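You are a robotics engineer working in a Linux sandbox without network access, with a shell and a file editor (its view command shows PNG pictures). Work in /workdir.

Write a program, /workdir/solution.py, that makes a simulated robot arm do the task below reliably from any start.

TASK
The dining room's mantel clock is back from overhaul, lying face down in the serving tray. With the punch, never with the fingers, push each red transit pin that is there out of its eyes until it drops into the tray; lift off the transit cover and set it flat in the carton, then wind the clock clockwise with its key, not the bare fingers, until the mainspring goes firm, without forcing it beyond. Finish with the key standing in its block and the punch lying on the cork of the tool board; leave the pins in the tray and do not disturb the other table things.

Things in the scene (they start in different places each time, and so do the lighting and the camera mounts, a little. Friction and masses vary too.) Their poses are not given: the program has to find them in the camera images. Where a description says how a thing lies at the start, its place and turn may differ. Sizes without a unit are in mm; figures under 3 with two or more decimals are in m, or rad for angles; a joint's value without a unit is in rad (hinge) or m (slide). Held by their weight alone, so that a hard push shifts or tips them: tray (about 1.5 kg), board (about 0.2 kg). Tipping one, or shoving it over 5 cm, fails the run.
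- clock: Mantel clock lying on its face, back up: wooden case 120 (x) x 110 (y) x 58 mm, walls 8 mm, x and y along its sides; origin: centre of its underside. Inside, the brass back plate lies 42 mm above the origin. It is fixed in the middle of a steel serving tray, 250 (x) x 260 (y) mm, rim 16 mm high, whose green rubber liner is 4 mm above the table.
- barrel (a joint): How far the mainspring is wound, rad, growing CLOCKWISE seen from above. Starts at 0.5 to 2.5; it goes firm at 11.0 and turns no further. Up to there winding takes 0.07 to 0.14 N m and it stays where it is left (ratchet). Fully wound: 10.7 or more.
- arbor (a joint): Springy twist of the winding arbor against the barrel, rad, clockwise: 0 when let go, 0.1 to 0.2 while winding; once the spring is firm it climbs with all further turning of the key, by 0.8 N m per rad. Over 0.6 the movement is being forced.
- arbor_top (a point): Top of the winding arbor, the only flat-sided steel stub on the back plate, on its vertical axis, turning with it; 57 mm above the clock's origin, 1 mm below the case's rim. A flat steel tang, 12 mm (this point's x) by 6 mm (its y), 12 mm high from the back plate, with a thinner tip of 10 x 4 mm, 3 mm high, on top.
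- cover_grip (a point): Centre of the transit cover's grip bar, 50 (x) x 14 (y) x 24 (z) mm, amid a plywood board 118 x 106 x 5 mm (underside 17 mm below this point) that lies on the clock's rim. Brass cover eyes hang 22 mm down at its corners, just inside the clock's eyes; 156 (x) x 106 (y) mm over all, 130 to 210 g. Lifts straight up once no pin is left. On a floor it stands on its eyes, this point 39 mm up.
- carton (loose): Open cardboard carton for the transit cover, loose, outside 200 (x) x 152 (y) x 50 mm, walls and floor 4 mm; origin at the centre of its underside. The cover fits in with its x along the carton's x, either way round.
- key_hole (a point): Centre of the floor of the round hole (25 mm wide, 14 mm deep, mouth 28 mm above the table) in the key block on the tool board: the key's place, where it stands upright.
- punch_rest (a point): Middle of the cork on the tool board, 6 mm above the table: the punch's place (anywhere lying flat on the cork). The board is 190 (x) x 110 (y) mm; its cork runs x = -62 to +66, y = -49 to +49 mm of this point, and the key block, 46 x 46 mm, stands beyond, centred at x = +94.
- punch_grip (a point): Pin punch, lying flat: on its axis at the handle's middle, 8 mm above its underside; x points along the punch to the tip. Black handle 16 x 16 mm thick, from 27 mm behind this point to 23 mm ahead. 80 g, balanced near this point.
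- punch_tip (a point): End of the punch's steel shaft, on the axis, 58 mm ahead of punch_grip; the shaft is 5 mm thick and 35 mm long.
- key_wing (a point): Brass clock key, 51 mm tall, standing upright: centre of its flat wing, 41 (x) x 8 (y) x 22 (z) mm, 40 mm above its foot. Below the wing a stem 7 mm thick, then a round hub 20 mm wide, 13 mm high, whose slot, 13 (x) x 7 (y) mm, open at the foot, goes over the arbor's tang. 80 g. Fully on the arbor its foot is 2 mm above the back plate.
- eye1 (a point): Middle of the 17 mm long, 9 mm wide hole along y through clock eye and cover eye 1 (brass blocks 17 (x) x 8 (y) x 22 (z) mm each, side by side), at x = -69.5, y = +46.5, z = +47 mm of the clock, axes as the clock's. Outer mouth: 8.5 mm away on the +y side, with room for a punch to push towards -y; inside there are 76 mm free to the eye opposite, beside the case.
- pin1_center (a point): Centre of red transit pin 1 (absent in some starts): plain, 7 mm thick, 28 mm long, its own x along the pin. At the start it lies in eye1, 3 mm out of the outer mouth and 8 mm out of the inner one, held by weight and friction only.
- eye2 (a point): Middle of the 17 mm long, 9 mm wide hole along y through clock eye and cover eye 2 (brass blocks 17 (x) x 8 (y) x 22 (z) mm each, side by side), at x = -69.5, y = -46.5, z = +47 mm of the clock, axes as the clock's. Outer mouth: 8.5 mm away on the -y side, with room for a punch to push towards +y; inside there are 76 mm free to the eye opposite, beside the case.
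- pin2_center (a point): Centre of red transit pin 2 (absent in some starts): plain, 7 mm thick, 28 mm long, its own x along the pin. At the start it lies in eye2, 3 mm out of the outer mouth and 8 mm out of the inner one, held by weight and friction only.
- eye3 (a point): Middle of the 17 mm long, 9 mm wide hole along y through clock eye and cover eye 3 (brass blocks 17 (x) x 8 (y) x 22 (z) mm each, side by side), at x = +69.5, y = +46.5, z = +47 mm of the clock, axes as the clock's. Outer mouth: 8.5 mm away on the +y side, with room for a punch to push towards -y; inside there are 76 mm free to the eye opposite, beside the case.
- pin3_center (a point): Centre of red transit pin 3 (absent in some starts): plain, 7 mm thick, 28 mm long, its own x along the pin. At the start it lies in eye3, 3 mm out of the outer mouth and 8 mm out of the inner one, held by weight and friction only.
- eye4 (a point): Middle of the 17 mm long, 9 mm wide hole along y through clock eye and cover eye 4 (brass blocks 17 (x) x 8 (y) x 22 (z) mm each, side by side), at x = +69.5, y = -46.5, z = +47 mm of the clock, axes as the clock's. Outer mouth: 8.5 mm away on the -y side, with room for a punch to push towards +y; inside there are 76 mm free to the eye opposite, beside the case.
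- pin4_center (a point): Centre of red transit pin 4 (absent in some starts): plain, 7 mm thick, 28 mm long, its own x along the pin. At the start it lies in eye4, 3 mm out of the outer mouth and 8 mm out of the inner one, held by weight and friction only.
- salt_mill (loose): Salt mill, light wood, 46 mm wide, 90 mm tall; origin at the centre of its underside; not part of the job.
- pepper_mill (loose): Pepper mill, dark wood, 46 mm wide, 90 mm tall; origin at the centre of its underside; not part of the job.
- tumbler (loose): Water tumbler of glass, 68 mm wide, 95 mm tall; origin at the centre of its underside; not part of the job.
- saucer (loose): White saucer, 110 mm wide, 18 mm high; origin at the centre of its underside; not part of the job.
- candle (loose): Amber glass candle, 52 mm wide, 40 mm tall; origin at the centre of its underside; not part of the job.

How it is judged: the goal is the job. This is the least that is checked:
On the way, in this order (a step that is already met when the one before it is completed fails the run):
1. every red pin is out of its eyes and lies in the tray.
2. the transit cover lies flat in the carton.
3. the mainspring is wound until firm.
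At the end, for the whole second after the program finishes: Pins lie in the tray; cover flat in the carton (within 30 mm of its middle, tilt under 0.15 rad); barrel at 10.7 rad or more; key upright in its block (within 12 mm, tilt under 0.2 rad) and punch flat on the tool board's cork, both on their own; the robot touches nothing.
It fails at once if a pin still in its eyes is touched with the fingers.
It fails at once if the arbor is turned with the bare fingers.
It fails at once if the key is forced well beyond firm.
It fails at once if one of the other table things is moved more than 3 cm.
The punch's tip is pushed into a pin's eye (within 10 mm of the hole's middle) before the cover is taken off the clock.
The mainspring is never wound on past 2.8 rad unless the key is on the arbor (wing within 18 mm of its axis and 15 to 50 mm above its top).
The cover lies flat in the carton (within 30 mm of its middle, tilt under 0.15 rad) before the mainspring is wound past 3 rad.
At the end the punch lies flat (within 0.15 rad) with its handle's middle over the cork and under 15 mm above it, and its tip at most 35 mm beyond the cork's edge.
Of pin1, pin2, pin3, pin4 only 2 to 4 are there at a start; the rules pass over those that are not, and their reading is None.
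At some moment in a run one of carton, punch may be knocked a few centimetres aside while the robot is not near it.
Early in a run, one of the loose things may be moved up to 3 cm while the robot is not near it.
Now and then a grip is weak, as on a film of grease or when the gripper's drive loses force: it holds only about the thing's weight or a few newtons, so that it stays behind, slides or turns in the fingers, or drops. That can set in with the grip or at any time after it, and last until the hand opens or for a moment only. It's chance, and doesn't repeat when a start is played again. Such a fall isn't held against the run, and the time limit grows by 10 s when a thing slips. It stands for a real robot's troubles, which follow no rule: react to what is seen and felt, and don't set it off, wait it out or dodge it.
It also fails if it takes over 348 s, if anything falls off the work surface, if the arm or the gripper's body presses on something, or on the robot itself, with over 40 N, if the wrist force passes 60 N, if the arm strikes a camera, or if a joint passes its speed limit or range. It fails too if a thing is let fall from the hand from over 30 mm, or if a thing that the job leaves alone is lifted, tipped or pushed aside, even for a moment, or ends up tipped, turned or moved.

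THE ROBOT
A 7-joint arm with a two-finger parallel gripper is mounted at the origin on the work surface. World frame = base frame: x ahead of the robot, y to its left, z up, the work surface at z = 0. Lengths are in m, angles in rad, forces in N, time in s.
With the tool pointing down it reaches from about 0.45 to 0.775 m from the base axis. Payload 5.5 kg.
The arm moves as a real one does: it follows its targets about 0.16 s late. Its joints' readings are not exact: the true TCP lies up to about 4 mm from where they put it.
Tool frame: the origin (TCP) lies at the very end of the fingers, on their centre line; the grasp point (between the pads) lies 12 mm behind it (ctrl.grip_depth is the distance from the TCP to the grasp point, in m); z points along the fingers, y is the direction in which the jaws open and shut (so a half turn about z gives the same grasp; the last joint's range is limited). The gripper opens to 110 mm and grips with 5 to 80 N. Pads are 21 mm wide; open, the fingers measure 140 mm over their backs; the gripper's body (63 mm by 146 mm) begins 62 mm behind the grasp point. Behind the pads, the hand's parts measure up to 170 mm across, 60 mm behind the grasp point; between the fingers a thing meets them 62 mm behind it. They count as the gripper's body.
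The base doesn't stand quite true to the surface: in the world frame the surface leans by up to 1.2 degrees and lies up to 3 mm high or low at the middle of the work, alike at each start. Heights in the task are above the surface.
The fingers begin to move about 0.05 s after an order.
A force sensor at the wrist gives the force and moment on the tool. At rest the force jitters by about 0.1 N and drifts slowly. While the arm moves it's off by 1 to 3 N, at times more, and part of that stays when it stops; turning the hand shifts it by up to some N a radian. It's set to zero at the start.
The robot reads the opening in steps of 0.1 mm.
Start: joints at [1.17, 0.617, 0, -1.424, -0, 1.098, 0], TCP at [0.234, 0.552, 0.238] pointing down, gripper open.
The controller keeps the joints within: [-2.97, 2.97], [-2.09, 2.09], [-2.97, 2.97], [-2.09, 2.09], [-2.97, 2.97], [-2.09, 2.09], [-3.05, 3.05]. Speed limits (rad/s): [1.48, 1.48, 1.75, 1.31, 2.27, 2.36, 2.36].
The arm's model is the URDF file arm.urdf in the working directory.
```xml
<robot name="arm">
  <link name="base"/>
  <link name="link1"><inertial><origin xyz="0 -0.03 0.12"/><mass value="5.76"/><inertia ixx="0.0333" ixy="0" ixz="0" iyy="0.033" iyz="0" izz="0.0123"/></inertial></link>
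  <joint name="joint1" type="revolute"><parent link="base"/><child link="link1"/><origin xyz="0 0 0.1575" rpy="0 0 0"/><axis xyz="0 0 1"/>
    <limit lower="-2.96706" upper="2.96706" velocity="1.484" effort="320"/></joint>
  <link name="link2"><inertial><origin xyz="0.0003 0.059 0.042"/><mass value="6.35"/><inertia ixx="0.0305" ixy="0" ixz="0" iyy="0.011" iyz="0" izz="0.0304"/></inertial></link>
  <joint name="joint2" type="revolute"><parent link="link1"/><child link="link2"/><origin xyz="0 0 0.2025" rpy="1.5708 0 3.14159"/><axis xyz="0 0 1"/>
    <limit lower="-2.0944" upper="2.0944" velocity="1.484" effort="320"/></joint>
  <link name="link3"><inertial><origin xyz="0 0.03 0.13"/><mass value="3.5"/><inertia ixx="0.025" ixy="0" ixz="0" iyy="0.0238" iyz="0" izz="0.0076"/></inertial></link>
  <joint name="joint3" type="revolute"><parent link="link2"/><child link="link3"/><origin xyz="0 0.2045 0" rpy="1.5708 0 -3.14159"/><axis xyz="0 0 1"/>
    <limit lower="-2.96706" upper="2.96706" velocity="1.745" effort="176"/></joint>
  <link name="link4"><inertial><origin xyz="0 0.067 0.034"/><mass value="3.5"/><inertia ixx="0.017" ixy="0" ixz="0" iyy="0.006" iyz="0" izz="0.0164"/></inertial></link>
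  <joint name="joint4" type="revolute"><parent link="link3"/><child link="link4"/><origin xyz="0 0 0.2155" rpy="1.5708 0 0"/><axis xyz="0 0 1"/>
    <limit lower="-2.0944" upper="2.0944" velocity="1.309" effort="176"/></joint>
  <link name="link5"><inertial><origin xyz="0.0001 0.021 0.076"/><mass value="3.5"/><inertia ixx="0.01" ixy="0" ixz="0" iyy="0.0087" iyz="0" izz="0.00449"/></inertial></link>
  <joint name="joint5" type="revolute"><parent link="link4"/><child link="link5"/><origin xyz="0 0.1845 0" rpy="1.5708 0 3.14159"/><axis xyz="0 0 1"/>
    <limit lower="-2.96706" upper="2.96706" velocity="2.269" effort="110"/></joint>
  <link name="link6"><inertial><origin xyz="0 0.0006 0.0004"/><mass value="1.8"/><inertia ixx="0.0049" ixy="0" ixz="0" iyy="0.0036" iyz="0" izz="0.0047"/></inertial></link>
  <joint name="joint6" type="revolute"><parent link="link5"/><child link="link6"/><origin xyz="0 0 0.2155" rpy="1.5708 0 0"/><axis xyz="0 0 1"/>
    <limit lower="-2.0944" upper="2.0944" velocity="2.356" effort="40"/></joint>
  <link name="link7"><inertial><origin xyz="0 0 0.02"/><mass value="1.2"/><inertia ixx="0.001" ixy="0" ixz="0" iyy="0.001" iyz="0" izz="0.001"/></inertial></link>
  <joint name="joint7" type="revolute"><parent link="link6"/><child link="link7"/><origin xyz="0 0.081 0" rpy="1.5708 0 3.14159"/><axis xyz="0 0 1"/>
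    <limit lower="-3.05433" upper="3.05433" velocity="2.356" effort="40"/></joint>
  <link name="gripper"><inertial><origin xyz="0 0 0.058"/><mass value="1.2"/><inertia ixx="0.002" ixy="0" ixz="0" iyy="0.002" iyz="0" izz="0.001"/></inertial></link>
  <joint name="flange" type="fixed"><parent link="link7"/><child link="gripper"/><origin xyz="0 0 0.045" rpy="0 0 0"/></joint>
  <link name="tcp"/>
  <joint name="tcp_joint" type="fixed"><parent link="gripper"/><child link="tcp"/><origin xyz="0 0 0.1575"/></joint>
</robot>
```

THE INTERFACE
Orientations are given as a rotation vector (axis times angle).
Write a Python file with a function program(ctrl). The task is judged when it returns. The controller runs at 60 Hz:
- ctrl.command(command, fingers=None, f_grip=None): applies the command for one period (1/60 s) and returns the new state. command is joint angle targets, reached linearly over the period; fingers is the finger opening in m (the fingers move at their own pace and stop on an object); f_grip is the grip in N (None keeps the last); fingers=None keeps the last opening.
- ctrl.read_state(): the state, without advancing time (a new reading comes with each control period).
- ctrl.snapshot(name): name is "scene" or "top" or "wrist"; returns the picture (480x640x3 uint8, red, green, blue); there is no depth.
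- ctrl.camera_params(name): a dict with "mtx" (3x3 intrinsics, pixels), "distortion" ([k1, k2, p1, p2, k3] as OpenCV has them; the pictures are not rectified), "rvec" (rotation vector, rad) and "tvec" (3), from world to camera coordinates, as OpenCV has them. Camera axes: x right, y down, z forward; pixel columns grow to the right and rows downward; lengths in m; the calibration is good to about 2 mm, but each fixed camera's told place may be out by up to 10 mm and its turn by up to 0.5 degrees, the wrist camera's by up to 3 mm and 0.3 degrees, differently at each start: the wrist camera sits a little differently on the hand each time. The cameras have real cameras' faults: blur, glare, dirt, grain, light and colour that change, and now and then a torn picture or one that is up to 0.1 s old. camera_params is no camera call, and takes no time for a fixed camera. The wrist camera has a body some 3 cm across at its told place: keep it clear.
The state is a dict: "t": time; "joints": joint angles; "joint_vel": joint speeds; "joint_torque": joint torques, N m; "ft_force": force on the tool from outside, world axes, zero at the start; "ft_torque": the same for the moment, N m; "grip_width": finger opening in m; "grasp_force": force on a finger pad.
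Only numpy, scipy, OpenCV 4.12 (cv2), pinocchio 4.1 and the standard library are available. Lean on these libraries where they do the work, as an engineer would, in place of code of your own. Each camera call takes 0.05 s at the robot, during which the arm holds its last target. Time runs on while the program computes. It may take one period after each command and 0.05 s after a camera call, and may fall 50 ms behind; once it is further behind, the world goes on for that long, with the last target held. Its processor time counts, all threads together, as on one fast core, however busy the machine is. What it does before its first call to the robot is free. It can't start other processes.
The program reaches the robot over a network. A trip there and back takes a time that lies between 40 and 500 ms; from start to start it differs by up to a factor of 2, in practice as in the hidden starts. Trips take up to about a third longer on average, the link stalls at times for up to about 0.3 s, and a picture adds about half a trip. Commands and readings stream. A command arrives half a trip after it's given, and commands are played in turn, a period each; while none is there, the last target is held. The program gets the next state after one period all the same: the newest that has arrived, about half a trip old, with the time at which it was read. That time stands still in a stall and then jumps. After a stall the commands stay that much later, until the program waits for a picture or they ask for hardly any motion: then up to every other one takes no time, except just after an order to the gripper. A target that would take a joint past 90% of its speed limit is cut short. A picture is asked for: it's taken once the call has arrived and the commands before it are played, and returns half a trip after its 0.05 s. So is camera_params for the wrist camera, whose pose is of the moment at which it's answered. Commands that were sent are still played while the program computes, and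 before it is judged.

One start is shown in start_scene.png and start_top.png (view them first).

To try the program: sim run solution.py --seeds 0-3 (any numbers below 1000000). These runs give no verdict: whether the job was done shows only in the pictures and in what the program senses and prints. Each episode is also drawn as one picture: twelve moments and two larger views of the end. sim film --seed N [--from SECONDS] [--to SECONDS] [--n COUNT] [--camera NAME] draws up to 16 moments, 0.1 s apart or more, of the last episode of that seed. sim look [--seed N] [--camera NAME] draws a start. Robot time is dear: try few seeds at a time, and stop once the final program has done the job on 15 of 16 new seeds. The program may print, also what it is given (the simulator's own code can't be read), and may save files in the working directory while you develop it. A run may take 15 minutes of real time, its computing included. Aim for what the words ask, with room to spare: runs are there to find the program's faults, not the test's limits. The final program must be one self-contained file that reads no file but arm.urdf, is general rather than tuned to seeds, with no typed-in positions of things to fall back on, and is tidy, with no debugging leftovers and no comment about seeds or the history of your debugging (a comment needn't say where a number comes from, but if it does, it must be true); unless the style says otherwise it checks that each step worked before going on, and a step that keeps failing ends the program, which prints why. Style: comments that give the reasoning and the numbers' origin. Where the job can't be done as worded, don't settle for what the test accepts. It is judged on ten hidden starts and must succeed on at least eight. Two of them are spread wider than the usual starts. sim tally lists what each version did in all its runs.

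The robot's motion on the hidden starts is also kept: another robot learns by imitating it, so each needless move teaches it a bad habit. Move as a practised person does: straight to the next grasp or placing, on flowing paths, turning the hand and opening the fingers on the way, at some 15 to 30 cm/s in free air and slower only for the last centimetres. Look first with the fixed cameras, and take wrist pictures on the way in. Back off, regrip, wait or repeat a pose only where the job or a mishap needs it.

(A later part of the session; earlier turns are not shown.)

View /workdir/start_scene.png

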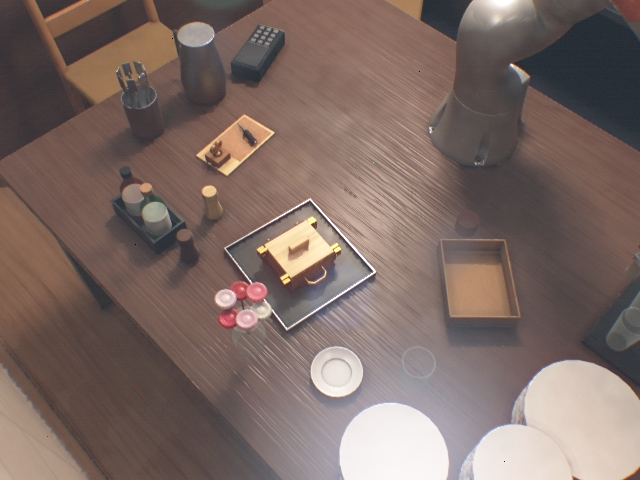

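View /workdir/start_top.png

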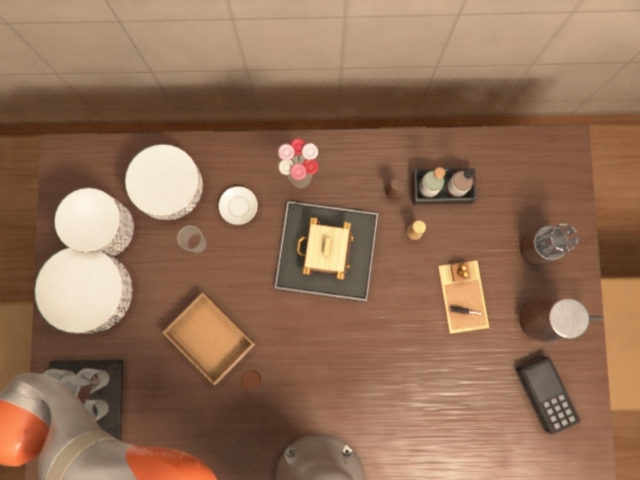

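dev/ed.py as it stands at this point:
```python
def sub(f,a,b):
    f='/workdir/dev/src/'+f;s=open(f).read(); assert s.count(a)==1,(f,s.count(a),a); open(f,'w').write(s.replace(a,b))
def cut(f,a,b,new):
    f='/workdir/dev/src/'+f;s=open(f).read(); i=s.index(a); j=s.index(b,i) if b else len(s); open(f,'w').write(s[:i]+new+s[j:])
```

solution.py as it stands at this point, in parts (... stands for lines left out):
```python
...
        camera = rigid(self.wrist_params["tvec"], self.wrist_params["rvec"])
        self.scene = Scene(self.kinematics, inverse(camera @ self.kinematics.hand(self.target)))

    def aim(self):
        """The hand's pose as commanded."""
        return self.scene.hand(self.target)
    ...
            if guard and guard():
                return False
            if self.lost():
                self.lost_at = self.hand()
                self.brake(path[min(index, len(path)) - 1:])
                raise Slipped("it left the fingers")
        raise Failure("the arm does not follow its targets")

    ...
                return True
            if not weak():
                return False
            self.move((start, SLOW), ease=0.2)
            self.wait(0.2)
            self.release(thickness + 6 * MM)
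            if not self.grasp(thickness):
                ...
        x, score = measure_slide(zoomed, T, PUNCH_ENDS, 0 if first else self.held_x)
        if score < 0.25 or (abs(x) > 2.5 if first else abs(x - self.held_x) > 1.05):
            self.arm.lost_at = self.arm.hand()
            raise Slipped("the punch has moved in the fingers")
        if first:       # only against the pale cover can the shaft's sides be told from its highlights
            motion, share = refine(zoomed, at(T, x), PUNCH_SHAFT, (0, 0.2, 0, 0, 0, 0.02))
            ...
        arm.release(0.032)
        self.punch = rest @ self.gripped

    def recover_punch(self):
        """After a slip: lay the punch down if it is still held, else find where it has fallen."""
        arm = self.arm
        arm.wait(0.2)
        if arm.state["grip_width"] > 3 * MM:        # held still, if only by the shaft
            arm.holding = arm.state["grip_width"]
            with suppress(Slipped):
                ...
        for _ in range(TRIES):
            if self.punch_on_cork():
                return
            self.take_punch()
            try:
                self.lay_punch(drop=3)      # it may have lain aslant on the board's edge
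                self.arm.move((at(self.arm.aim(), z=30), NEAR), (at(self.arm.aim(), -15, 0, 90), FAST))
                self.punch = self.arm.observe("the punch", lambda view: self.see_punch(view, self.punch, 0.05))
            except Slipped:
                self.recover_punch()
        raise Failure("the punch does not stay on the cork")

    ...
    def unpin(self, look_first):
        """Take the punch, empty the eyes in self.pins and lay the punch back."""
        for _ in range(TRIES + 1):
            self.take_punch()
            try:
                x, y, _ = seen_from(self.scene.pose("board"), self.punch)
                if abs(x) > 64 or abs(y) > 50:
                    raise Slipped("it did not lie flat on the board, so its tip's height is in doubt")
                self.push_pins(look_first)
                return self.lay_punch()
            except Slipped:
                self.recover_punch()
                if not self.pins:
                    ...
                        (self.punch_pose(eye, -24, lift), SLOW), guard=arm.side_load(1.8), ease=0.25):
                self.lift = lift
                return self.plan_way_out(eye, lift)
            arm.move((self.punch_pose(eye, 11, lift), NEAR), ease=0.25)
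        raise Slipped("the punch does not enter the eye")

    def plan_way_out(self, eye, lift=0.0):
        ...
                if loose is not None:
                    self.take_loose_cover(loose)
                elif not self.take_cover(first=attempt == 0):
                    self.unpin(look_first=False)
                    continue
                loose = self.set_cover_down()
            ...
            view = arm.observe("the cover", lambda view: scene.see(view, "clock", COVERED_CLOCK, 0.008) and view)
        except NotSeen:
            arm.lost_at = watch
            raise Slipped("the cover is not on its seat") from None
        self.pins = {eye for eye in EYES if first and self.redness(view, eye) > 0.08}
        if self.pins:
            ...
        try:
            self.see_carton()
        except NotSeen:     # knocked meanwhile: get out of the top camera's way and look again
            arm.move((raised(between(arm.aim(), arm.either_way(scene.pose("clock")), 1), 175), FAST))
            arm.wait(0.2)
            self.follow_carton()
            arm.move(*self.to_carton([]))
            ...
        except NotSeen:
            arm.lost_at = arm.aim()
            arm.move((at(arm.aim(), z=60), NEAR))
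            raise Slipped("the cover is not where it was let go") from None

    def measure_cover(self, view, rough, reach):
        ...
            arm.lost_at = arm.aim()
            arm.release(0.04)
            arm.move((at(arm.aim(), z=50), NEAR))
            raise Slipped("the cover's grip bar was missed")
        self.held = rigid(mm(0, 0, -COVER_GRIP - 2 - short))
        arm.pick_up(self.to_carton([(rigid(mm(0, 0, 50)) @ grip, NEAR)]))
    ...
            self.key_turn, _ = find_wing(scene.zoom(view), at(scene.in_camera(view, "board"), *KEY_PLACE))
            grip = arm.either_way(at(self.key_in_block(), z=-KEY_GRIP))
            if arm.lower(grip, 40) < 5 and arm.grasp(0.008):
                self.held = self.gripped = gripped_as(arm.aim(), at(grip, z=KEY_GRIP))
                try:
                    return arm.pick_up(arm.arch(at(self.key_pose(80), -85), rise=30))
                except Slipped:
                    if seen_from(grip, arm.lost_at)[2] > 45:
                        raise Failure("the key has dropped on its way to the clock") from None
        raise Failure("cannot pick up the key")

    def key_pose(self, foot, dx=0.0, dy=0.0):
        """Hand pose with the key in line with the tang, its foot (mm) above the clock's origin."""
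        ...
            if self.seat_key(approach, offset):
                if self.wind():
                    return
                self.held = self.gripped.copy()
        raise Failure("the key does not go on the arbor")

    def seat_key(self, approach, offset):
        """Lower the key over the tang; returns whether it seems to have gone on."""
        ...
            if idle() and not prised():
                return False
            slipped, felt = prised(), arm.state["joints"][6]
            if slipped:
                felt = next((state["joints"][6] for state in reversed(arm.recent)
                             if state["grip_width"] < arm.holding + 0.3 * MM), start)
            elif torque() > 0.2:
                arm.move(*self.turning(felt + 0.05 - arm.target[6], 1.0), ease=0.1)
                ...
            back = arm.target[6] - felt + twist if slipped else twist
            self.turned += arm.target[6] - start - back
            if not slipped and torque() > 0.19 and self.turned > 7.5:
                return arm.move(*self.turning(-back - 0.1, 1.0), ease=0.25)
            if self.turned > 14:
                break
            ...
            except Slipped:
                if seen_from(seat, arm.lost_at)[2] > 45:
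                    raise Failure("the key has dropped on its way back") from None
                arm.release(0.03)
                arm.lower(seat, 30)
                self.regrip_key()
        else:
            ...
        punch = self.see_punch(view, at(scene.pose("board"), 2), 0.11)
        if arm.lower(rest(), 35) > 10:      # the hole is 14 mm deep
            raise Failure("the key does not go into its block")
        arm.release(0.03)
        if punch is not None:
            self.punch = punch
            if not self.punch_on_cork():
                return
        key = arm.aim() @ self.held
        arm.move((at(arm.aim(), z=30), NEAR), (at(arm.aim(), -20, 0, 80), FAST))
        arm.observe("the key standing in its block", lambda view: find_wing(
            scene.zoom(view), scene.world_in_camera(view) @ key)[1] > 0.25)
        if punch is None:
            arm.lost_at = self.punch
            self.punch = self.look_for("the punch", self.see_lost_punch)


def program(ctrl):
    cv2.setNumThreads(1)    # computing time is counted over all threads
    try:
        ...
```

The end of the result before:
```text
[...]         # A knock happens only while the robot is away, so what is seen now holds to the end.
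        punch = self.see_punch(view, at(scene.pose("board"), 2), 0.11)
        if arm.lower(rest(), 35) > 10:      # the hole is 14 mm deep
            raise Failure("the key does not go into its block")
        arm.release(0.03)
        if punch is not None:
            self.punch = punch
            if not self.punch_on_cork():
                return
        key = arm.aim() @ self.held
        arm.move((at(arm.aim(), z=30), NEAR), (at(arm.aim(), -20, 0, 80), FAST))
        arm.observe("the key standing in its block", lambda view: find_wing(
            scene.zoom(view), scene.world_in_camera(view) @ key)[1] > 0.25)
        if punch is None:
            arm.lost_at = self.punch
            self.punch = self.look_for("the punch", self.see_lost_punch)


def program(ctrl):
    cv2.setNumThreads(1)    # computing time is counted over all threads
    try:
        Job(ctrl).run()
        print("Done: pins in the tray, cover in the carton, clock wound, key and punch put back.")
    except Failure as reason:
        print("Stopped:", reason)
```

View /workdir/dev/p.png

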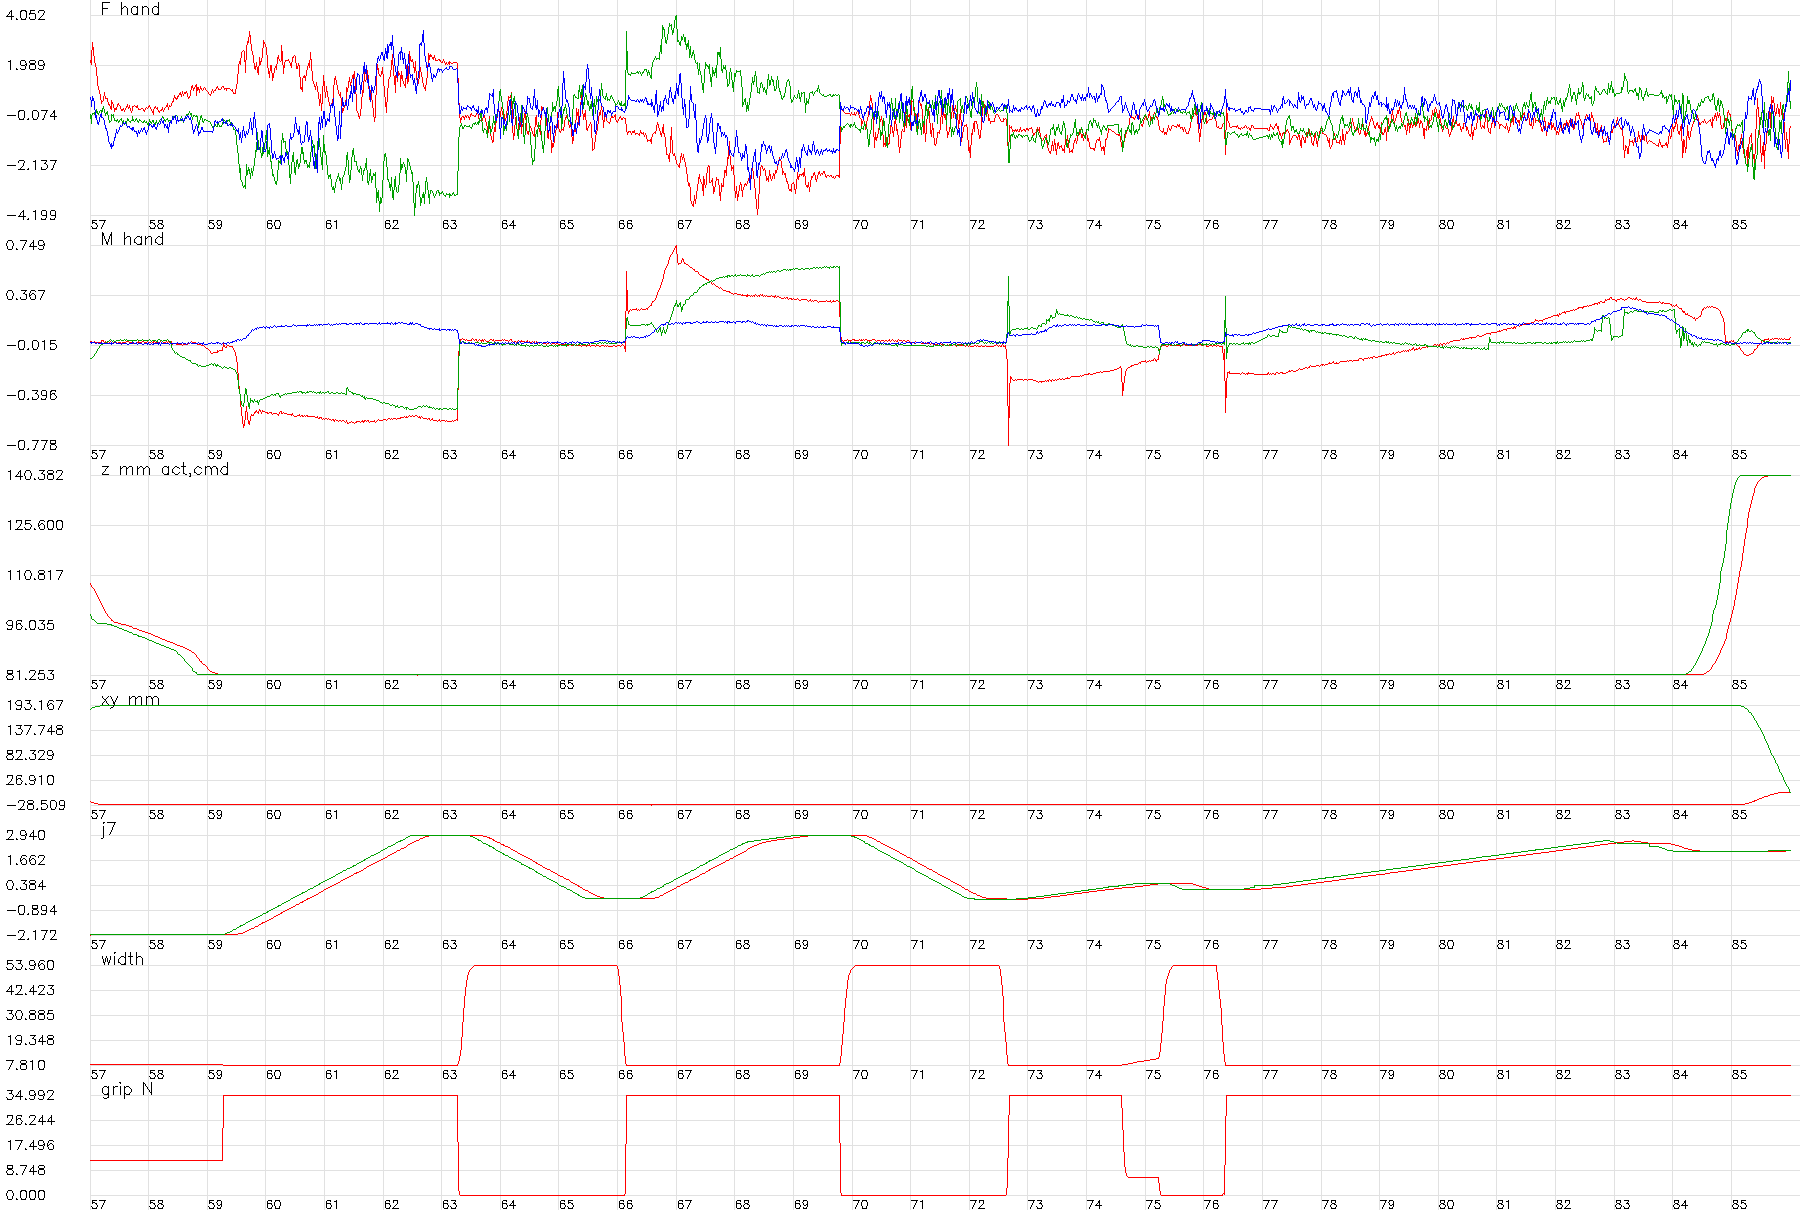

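```bash
cd /workdir/dev; cat > e.py <<'E'
from ed import *
cut('f_job.py','''        if punch is not None:
            self.punch = punch
            if not''','''def program''','''        key = arm.aim() @ self.held
        arm.move((at(arm.aim(), z=30), NEAR), (at(arm.aim(), -20, 0, 80), FAST))
        arm.observe("the key standing in its block", lambda view: find_wing(
            scene.zoom(view), scene.world_in_camera(view) @ key)[1] > 0.25)
        arm.lost_at = self.punch
        self.punch = self.look_for("the punch", self.see_lost_punch) if punch is None else punch


''')
sub('e_arm.py','''    def aim(self):''','''    def report(self, text):
        print(f"{self.state['t']:.0f} s: {text}")

    def aim(self):''')
sub('e_arm.py','''            self.move((start, SLOW), ease=0.2)
''','''            self.report("the grip is feeble; gripping anew")
            self.move((start, SLOW), ease=0.2)
''')
sub('e_arm.py','''                self.lost_at = self.hand()
                self.brake(path[min(index, len(path)) - 1:])
                raise Slipped("it left the fingers")''','''                self.lost_at = self.hand()
                self.brake(path[min(index, len(path)) - 1:])
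                raise Slipped("it has left the fingers")''')
sub('f_job.py','''            except Slipped:
                self.recover_punch()
        raise Failure("the punch does not stay''','''            except Slipped as mishap:
                self.recover_punch(mishap)
        raise Failure("the punch does not stay''')
sub('f_job.py','''            except Slipped:
                self.recover_punch()
''','''            except Slipped as mishap:
                self.recover_punch(mishap)
''')
sub('f_job.py','def recover_punch(self):','def recover_punch(self, mishap):')
sub('f_job.py','''        arm.wait(0.2)
        if arm.state["grip_width"] > 3''','''        arm.report(f"punch: {mishap}")
        arm.wait(0.2)
        if arm.state["grip_width"] > 3''')
sub('f_job.py','Slipped("the punch has moved in the fingers")','Slipped("it has moved in the fingers")')
sub('f_job.py','Slipped("the punch does not enter the eye")','Slipped("it does not enter the eye")')
sub('f_job.py','Slipped("the cover is not on its seat")','Slipped("it is not on its seat")')
sub('f_job.py','Slipped("the cover is not where it was let go")','Slipped("it is not where it was let go")')
sub('f_job.py','''Slipped("the cover's grip bar was missed")''','Slipped("its grip bar was missed")')
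sub('f_job.py','''                return
            self.take_punch()
''','''                return
            self.arm.report("the punch is off the cork; putting it back")
            self.take_punch()
''')
sub('f_job.py','''            arm.move((self.punch_pose(eye, 11, lift), NEAR), ease=0.25)
''','''            arm.report("the punch has missed an eye")
            arm.move((self.punch_pose(eye, 11, lift), NEAR), ease=0.25)
''')
sub('f_job.py','''                    self.unpin(look_first=False)''','''                    arm.report("a pin still holds the cover")
                    self.unpin(look_first=False)''')
sub('f_job.py','''            except Slipped:
                # Within 45''','''            except Slipped as mishap:
                arm.report(f"cover: {mishap}")
                # Within 45''')
sub('f_job.py','''            arm.move((raised(between(arm.aim(), arm.either_way(scene.pose("clock")), 1), 175), FAST))''','''            arm.report("the carton is not where it was")
            arm.move((raised(arm.either_way(scene.pose("clock")), 175), FAST))''')
sub('f_job.py','''                        raise Failure("the key has dropped on its way to the clock") from None
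''','''                        raise Failure("the key has dropped on its way to the clock") from None
                    arm.report("the key has stayed in its block")
''')
sub('f_job.py','''                self.held = self.gripped.copy()
''','''                self.held = self.gripped.copy()
            arm.report("the key has missed the tang")
''')
sub('f_job.py','''                arm.release(0.03)
                arm.lower(seat, 30)''','''                arm.report("the key has stayed on the arbor")
                arm.release(0.03)
                arm.lower(seat, 30)''')
sub('f_job.py','''            if slipped:
                felt =''','''            if slipped:
                arm.report("the key has turned in the fingers")
                felt =''')
sub('f_job.py','''                return arm.move(*self.turning(-back - 0.1''','''                arm.report(f"the mainspring is firm, at {torque():.2f} N m after {self.turned:.1f} rad")
                return arm.move(*self.turning(-back - 0.1''')
sub('f_job.py','''                self.held = self.gripped = gripped_as(arm.aim(), at(grip, z=KEY_GRIP))
''','''                self.gripped = gripped_as(arm.aim(), at(grip, z=KEY_GRIP))
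                self.held = self.gripped.copy()
''')
E
python3 e.py; cat src/*.py > ../solution.py; sed -n '1,330p' src/f_job.py
```

```text

# ---------------------------------------------------------------- the job

EYES = [(sx, sy) for sx in (1, -1) for sy in (1, -1)]       # signs of x and y in the clock's frame
PUNCH_GRIP = 5          # mm from the TCP up to the punch's axis: the fingertips stay 3 mm off the cork
COVER_GRIP = 67         # mm from the clock's origin up to the TCP: 4 mm above the cover's board
COVER_FEET = 36         # mm from the clock's origin up to the lower ends of the seated cover's eyes
KEY_GRIP = 11           # mm from the TCP up to the wing's centre: the pads cover the whole wing
KEY_SEATED = 44         # mm from the clock's origin up to the foot of the key when it is fully on


class Job:
    def __init__(self, ctrl):
        self.arm = Arm(ctrl)
        self.scene = self.arm.scene
        self.top_clock = self.top_carton = None     # frames on the table as the top camera has them
        self.punch = None           # its frame where it was last seen or laid
        self.key_turn = None        # the key's turn on the board, once a wrist picture has shown it
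        self.arbor = None           # its frame in the clock's
        self.tang_votes = []        # from each picture, the ways the tang may point and their scores
        self.tang_ways = None       # those ways, the likeliest first
        self.gripped = None         # the held thing's frame in the hand's, as it was gripped
        self.held = None            # the same, as measured since
        self.held_x = None          # mm that the punch lay ahead of self.gripped in its first picture
        self.lift = 0.0             # mm above an eye's axis at which the punch last went in
        self.pins = set(EYES)       # eyes that may still hold a pin
        self.way_out = []           # legs that take the punch out of an eye, to begin the next move with
        self.turned = 0.0           # rad of winding so far; never less than the barrel has really turned

    def run(self):
        self.survey()
        self.unpin(look_first=True)
        self.uncover()
        self.wind_clock()
        self.tidy_punch()

    # ------------------------------------------------------------ first look

    def survey(self):
        """Rough poses from the fixed cameras."""
        views = [self.arm.fixed_view(name) for name in ("top", "scene")]
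        self.arm.look()
        top = views[0]
        clock = Locator(views, TRAY_PATTERN).best()
        cartons, boards = Locator(views, CARTON_PATTERN), Locator(views, BOARD_PATTERN)

        def plausibility(board):    # the key block at one end, the punch within the cork
            near, T = span(0.006, 0.002), top.told @ board
            return match(top, at(T, 94), BLOCK_PATTERN, near, near)[1] \
                + 2 * match(top, T, PUNCH_PATTERN, span(0.036, 0.002), span(0.046, 0.002), FULL_TURN)[1]

        # Board and carton are both pale oblongs; what lies on the board tells them apart.
        first = boards.best(clock)
        board = max((at(at(middle, z=6, yaw=turn), -25) for middle in (first, boards.best(clock, first))
                     for turn in (0, np.pi)), key=plausibility)
        carton = cartons.best(clock, at(board, 25))
        for name, T in (("clock", at(clock, z=4)), ("carton", carton), ("board", board)):
            self.scene.place(name, T)
        self.top_clock, self.top_carton = clock, carton
        near = span(0.05, 0.002)
        self.punch = at(board @ match(top, top.told @ board, PUNCH_PATTERN, near, near, FULL_TURN)[0], z=8)

    def see_board(self, view):
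        """Find the board, and the first time which way round it lies and how the key is turned."""
        scene = self.scene
        if self.key_turn is not None:
            return scene.see(view, "board", np.vstack([BOARD, CORK, BLOCK, HOLE]), 0.008, 0.05)
        rough = at(scene.pose("board"), 25)
        if not scene.see(view, "board", BOARD, 0.035, 0.1):
            return False
        # The top camera's error is much the same at the clock.
        scene.place("clock", rigid((at(scene.pose("board"), 25) - rough)[:3, 3] * (1, 1, 0)) @ scene.pose("clock"))
        zoomed, board = scene.zoom(view), scene.in_camera(view, "board")
        as_is, reverse = (search(zoomed, T, np.vstack([CORK, BLOCK]), MM * grid(span(1, 1), span(1, 1), [0]))[1]
                          for T in (board, at(board, 50, yaw=np.pi)))
        if reverse > as_is + 0.05:
            scene.place("board", at(scene.pose("board"), 50, yaw=np.pi))
            return self.see_board(view)
        self.key_turn, _ = find_wing(zoomed, at(board, *KEY_PLACE))
        return True

    # ------------------------------------------------------------ the punch

    def see_punch(self, view, near, reach):
        """The frame of the punch lying within reach (m) of a place, or None."""
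        scene = self.scene
        zoomed, world = scene.zoom(view), scene.world_in_camera(view)
        floor = scene.ground(near)
        for _ in range(2):      # once more if it turns out to lie on another level
            found, score = find_punch(zoomed, world @ floor, reach, inverse(floor) @ scene.pose("clock"))
            punch = scene.rest_punch(floor @ found)
            if abs(seen_from(floor, punch)[2] - 8) < 3:
                break
            floor, reach = at(punch, z=-8), 0.02
        return punch if score > 0.3 else None       # a punch gives about 0.5, shadows and glare up to 0.29

    def punch_grip(self):
        """A hand pose for the punch in which the fingers stay 2.5 mm above all around it."""
        fingers = grid(span(12, 4), np.r_[-np.arange(14, 34, 2), np.arange(14, 34, 2)], [0])
        body = grid(span(33, 11), span(77, 11), [72])
        options = []
        for dx in (0, 12, -12):
            for dy in (0, 4, -4):
                grip = at(self.punch, dx, dy, -PUNCH_GRIP)
                lift = max(0, 2.5 - self.scene.headroom(apply(grip, MM * np.vstack([fingers, body]))).min())
                options.append((lift + 0.1 * abs(dx) + 0.3 * abs(dy), lift, at(grip, z=lift)))
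        _, lift, grip = min(options, key=lambda option: option[0])
        if lift > 10:       # the pads would have less than 3 mm of the handle
            raise Failure("the punch lies where the fingers cannot get at it")
        return grip

    def take_punch(self):
        """Grip the punch with its tip towards the wrist camera, where the tip can be watched."""
        arm, scene = self.arm, self.scene
        for _ in range(TRIES):
            board, ground = scene.pose("board"), scene.ground(self.punch)
            by_board = distance(board, ground) < 100
            # The first picture of the board should show all of it.
            spot = at(board, 15, yaw=yaw_of(ground) - yaw_of(board)) if self.key_turn is None else ground
            watch = raised(at(spot, -25), max(116, 60 + ground[2, 3] / MM))
            arm.open(0.032)
            arm.move(*arm.arch(watch, 110, rise=np.clip(-seen_from(watch, arm.aim())[2] - 20, 0, 40)))
            self.punch = arm.observe("the punch", lambda view: (not by_board or self.see_board(view))
                                     and self.see_punch(view, self.punch, 0.08))
            grip = self.punch_grip()
            # Joint 7 falls 0.3 rad short of a full circle; the closing fingers turn the punch by the rest.
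            if arm.lower(grip, 65) < 5 and arm.grasp(0.016):
                self.held = self.gripped = gripped_as(arm.aim(), self.punch)
                self.held_x, self.lift = None, 0.0
                return
        raise Failure("cannot pick up the punch")

    def check_punch(self, view):
        """Measure the held punch.  Seen from above, a dipped tip looks like a small slide, so
        after any slide its height is unknown and it must be gripped anew."""
        zoomed, T = self.scene.zoom(view), self.scene.hand_in_camera() @ self.gripped
        first = self.held_x is None
        x, score = measure_slide(zoomed, T, PUNCH_ENDS, 0 if first else self.held_x)
        if score < 0.25 or (abs(x) > 2.5 if first else abs(x - self.held_x) > 1.05):
            self.arm.lost_at = self.arm.hand()
            raise Slipped("it has moved in the fingers")
        if first:       # only against the pale cover can the shaft's sides be told from its highlights
            motion, share = refine(zoomed, at(T, x), PUNCH_SHAFT, (0, 0.2, 0, 0, 0, 0.02))
            self.held_x, self.held = x, at(self.gripped, x) @ (motion if share > 0.7 else np.eye(4))

    def lay_punch(self, drop=1.0):
        """Lay the punch along the middle of the cork, where a knock is least likely to push it off."""
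        arm, board = self.arm, self.scene.pose("board")
        rest = arm.easiest([at(at(board, 2, 0, 8 + drop, turn), -15) @ inverse(self.gripped) for turn in (0, np.pi)])
        legs, self.way_out = self.way_out or [(at(arm.aim(), z=30), NEAR)], []
        if arm.lower(rest, 60, arm.arch(at(rest, z=75), after=legs)) > 25:
            raise Failure("something is in the way on the cork")
        arm.release(0.032)
        self.punch = rest @ self.gripped

    def recover_punch(self, mishap):
        """After a slip: lay the punch down if it is still held, else find where it has fallen."""
        arm = self.arm
        arm.report(f"punch: {mishap}")
        arm.wait(0.2)
        if arm.state["grip_width"] > 3 * MM:        # held still, if only by the shaft
            arm.holding = arm.state["grip_width"]
            with suppress(Slipped):
                return self.lay_punch(drop=5)
        if distance(self.punch, arm.lost_at) > 45:     # else it merely stayed behind
            self.punch = self.look_for("the punch", self.see_lost_punch)

    def see_lost_punch(self, view, spot):
        if self.pins and distance(self.scene.pose("clock"), spot) < 170:
            self.scene.see(view, "clock", COVERED_CLOCK, 0.025, 0.1)    # to know where the tray's rim is
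        return self.see_punch(view, spot, 0.13)

    def look_for(self, what, read):
        """Look down from high up on the place where a thing left the fingers, and then around it."""
        arm = self.arm
        spot, legs, self.way_out = self.scene.ground(arm.lost_at), self.way_out, []
        arm.open(0.05)
        for dx, dy in ((0, 0), (0, 120), (0, -120), (100, 0), (-100, 0)):
            place = at(spot, dx, dy)
            arm.move(*legs, (at(place, -35, 0, 190), FAST))
            legs = []
            answer = read(arm.look(), place)
            if answer is not None:
                return answer
        raise Failure(f"{what} has dropped and cannot be found")

    def punch_on_cork(self):
        board = self.scene.pose("board")
        (x, y, _), (u, v, _) = seen_from(board, self.punch), seen_from(board, at(self.punch, 58))
        return abs(x - 2) < 64 - 8 and abs(y) < 49 - 8 and abs(u - 2) < 64 + 15 and abs(v) < 49 + 15

    def tidy_punch(self):
        """Put the punch back if it has been knocked off the cork."""
        for _ in range(TRIES):
            if self.punch_on_cork():
                return
            self.arm.report("the punch is off the cork; putting it back")
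            self.take_punch()
            try:
                self.lay_punch(drop=3)      # it may have lain aslant on the board's edge
                self.arm.move((at(self.arm.aim(), z=30), NEAR), (at(self.arm.aim(), -15, 0, 90), FAST))
                self.punch = self.arm.observe("the punch", lambda view: self.see_punch(view, self.punch, 0.05))
            except Slipped as mishap:
                self.recover_punch(mishap)
        raise Failure("the punch does not stay on the cork")

    # ------------------------------------------------------------ the pins

    def unpin(self, look_first):
        """Take the punch, empty the eyes in self.pins and lay the punch back."""
        for _ in range(TRIES + 1):
            self.take_punch()
            try:
                x, y, _ = seen_from(self.scene.pose("board"), self.punch)
                if abs(x) > 64 or abs(y) > 50:
                    raise Slipped("it did not lie flat on the board, so its tip's height is in doubt")
                self.push_pins(look_first)
                return self.lay_punch()
            except Slipped as mishap:
                self.recover_punch(mishap)
                if not self.pins:
                    return
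        raise Failure("the pins cannot be pushed out")

    def punch_pose(self, eye, gap, lift=0.0):
        """Hand pose with the punch on an eye's axis, its tip gap (mm) outside the outer mouth."""
        sx, sy = eye
        punch = at(self.scene.pose("clock"), 69.5 * sx, (55 + gap + 58) * sy, 47 + lift, -sy * np.pi / 2)
        roll = lean_for(punch @ inverse(self.held), punch[:3, 0])       # the shaft is round
        return leaned(punch, roll) @ inverse(self.held)

    def see_clock(self, reach, turn=0.0):
        """A picture, with the punch in hand, in which both the clock and the punch were found."""
        def read(view):
            self.check_punch(view)
            for part, _ in PUNCH_PARTS:
                view.hide(view.project(apply(self.scene.hand_in_camera() @ self.held, part)))
            return self.scene.see(view, "clock", COVERED_CLOCK, reach, turn) and view
        return self.arm.observe("the clock", read)

    def redness(self, view, eye):
        return pin_redness(self.scene.zoom(view), self.scene.in_camera(view, "clock"), eye)

    def push_pins(self, look_first):
        arm, scene = self.arm, self.scene
        clock = scene.pose("clock")
        side = int(np.sign(seen_from(clock, arm.aim())[1]))
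        arm.pick_up(arm.arch(at(clock, 0, 58 * side, 133, -side * np.pi / 2), rise=30))
        view = self.see_clock(0.035, 0.1)
        if arm.feeble():    # the punch sinks about 2 mm in a feeble grip, unseen from above
            self.lift = 1.5
        if look_first:      # a shaded pin gives as little as 0.05 from up here, the bare liner about 0
            self.pins = {eye for eye in self.pins if self.redness(view, eye) > 0.02}
        while self.pins:
            here = arm.aim()
            eye = min(self.pins, key=lambda eye: (eye[1] != side, distance(here, self.punch_pose(eye, 11))))
            ready, legs = self.punch_pose(eye, 11), self.way_out
            if legs and eye[1] == side:     # sideways, in a low bow over the clock's carrying handle
                legs = legs[:1] + [(at(between(legs[0][0], ready, 0.5), -4, 0, 15), FAST)]
            else:                           # over the cover's grip bar, whose top is 91 mm up
                legs = arm.arch(at(ready, -6, 0, 45), 120, after=legs)
            self.way_out, side = [], eye[1]
            arm.move(*legs, (ready, 0.2))
            self.push_pin(eye)
            self.pins.remove(eye)

    def push_pin(self, eye):
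        """From just outside an eye, push its pin out if it has one."""
        arm = self.arm
        # The shaft has 2 mm of play each way and its height is the least certain.
        for attempt, lift in enumerate(self.lift + np.array([0, 2.5, -2.5])):
            self.plan_way_out(eye)
            if attempt:
                self.see_clock(0.014, 0.05)     # a miss shifts the tray
            else:
                with suppress(NotSeen):         # the earlier pictures still hold, and the push is guarded
                    if self.redness(self.see_clock(0.004), eye) < 0.06:     # from here a pin gives 0.12 or more
                        return
            # The pin slides with next to no force, the whole tray with about 3 N.  The tip goes
            # 7 mm beyond the 17 mm hole, which leaves the pin nothing to hang on.
            if arm.move((self.punch_pose(eye, 6, lift), SLOW), (self.punch_pose(eye, -3, lift), 0.02),
                        (self.punch_pose(eye, -24, lift), SLOW), guard=arm.side_load(1.8), ease=0.25):
                self.lift = lift
                return self.plan_way_out(eye, lift)
            arm.report("the punch has missed an eye")
            arm.move((self.punch_pose(eye, 11, lift), NEAR), ease=0.25)
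        raise Slipped("it does not enter the eye")

    def plan_way_out(self, eye, lift=0.0):
        """Straight back until the tip is well clear, since the corner is rounded; then up."""
        out = self.punch_pose(eye, 22, lift)
        self.way_out = [(out, NEAR), (at(out, z=45), FAST)]

    # ------------------------------------------------------------ the cover

    def uncover(self):
        """Move the cover from the clock into the carton."""
        arm = self.arm
        loose = None        # the cover's frame once it has left its seat; on the seat it is the clock's
        for attempt in range(TRIES + 2):
            try:
                if loose is not None:
                    self.take_loose_cover(loose)
                elif not self.take_cover(first=attempt == 0):
                    arm.report("a pin still holds the cover")
                    self.unpin(look_first=False)
                    continue
                loose = self.set_cover_down()
            except Slipped as mishap:
                arm.report(f"cover: {mishap}")
                # Within 45 mm of the grip, the hand has just slid off the bar.
                if loose is None and distance(self.scene.pose("clock"), arm.lost_at) < COVER_GRIP + 45:
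                    continue
                loose = self.look_for("the cover", self.see_loose_cover)
            if self.in_carton(loose):
                return
        raise Failure("cannot get the cover to lie flat in the carton")

    def take_cover(self, first):
        """Grip the cover and lift it off.  Returns False, with self.pins set, if a pin still holds it."""
        arm, scene = self.arm, self.scene
        grip = arm.either_way(at(scene.pose("clock"), z=COVER_GRIP))
        watch = at(grip, -48, 0, 70)
        arm.open(0.034)
        arm.move(*arm.arch(watch, rise=45 * (arm.aim()[2, 3] < grip[2, 3] + 30 * MM)))
        try:
            view = arm.observe("the cover", lambda view: scene.see(view, "clock", COVERED_CLOCK, 0.008) and view)
        except NotSeen:
            arm.lost_at = watch
            raise Slipped("it is not on its seat") from None
```

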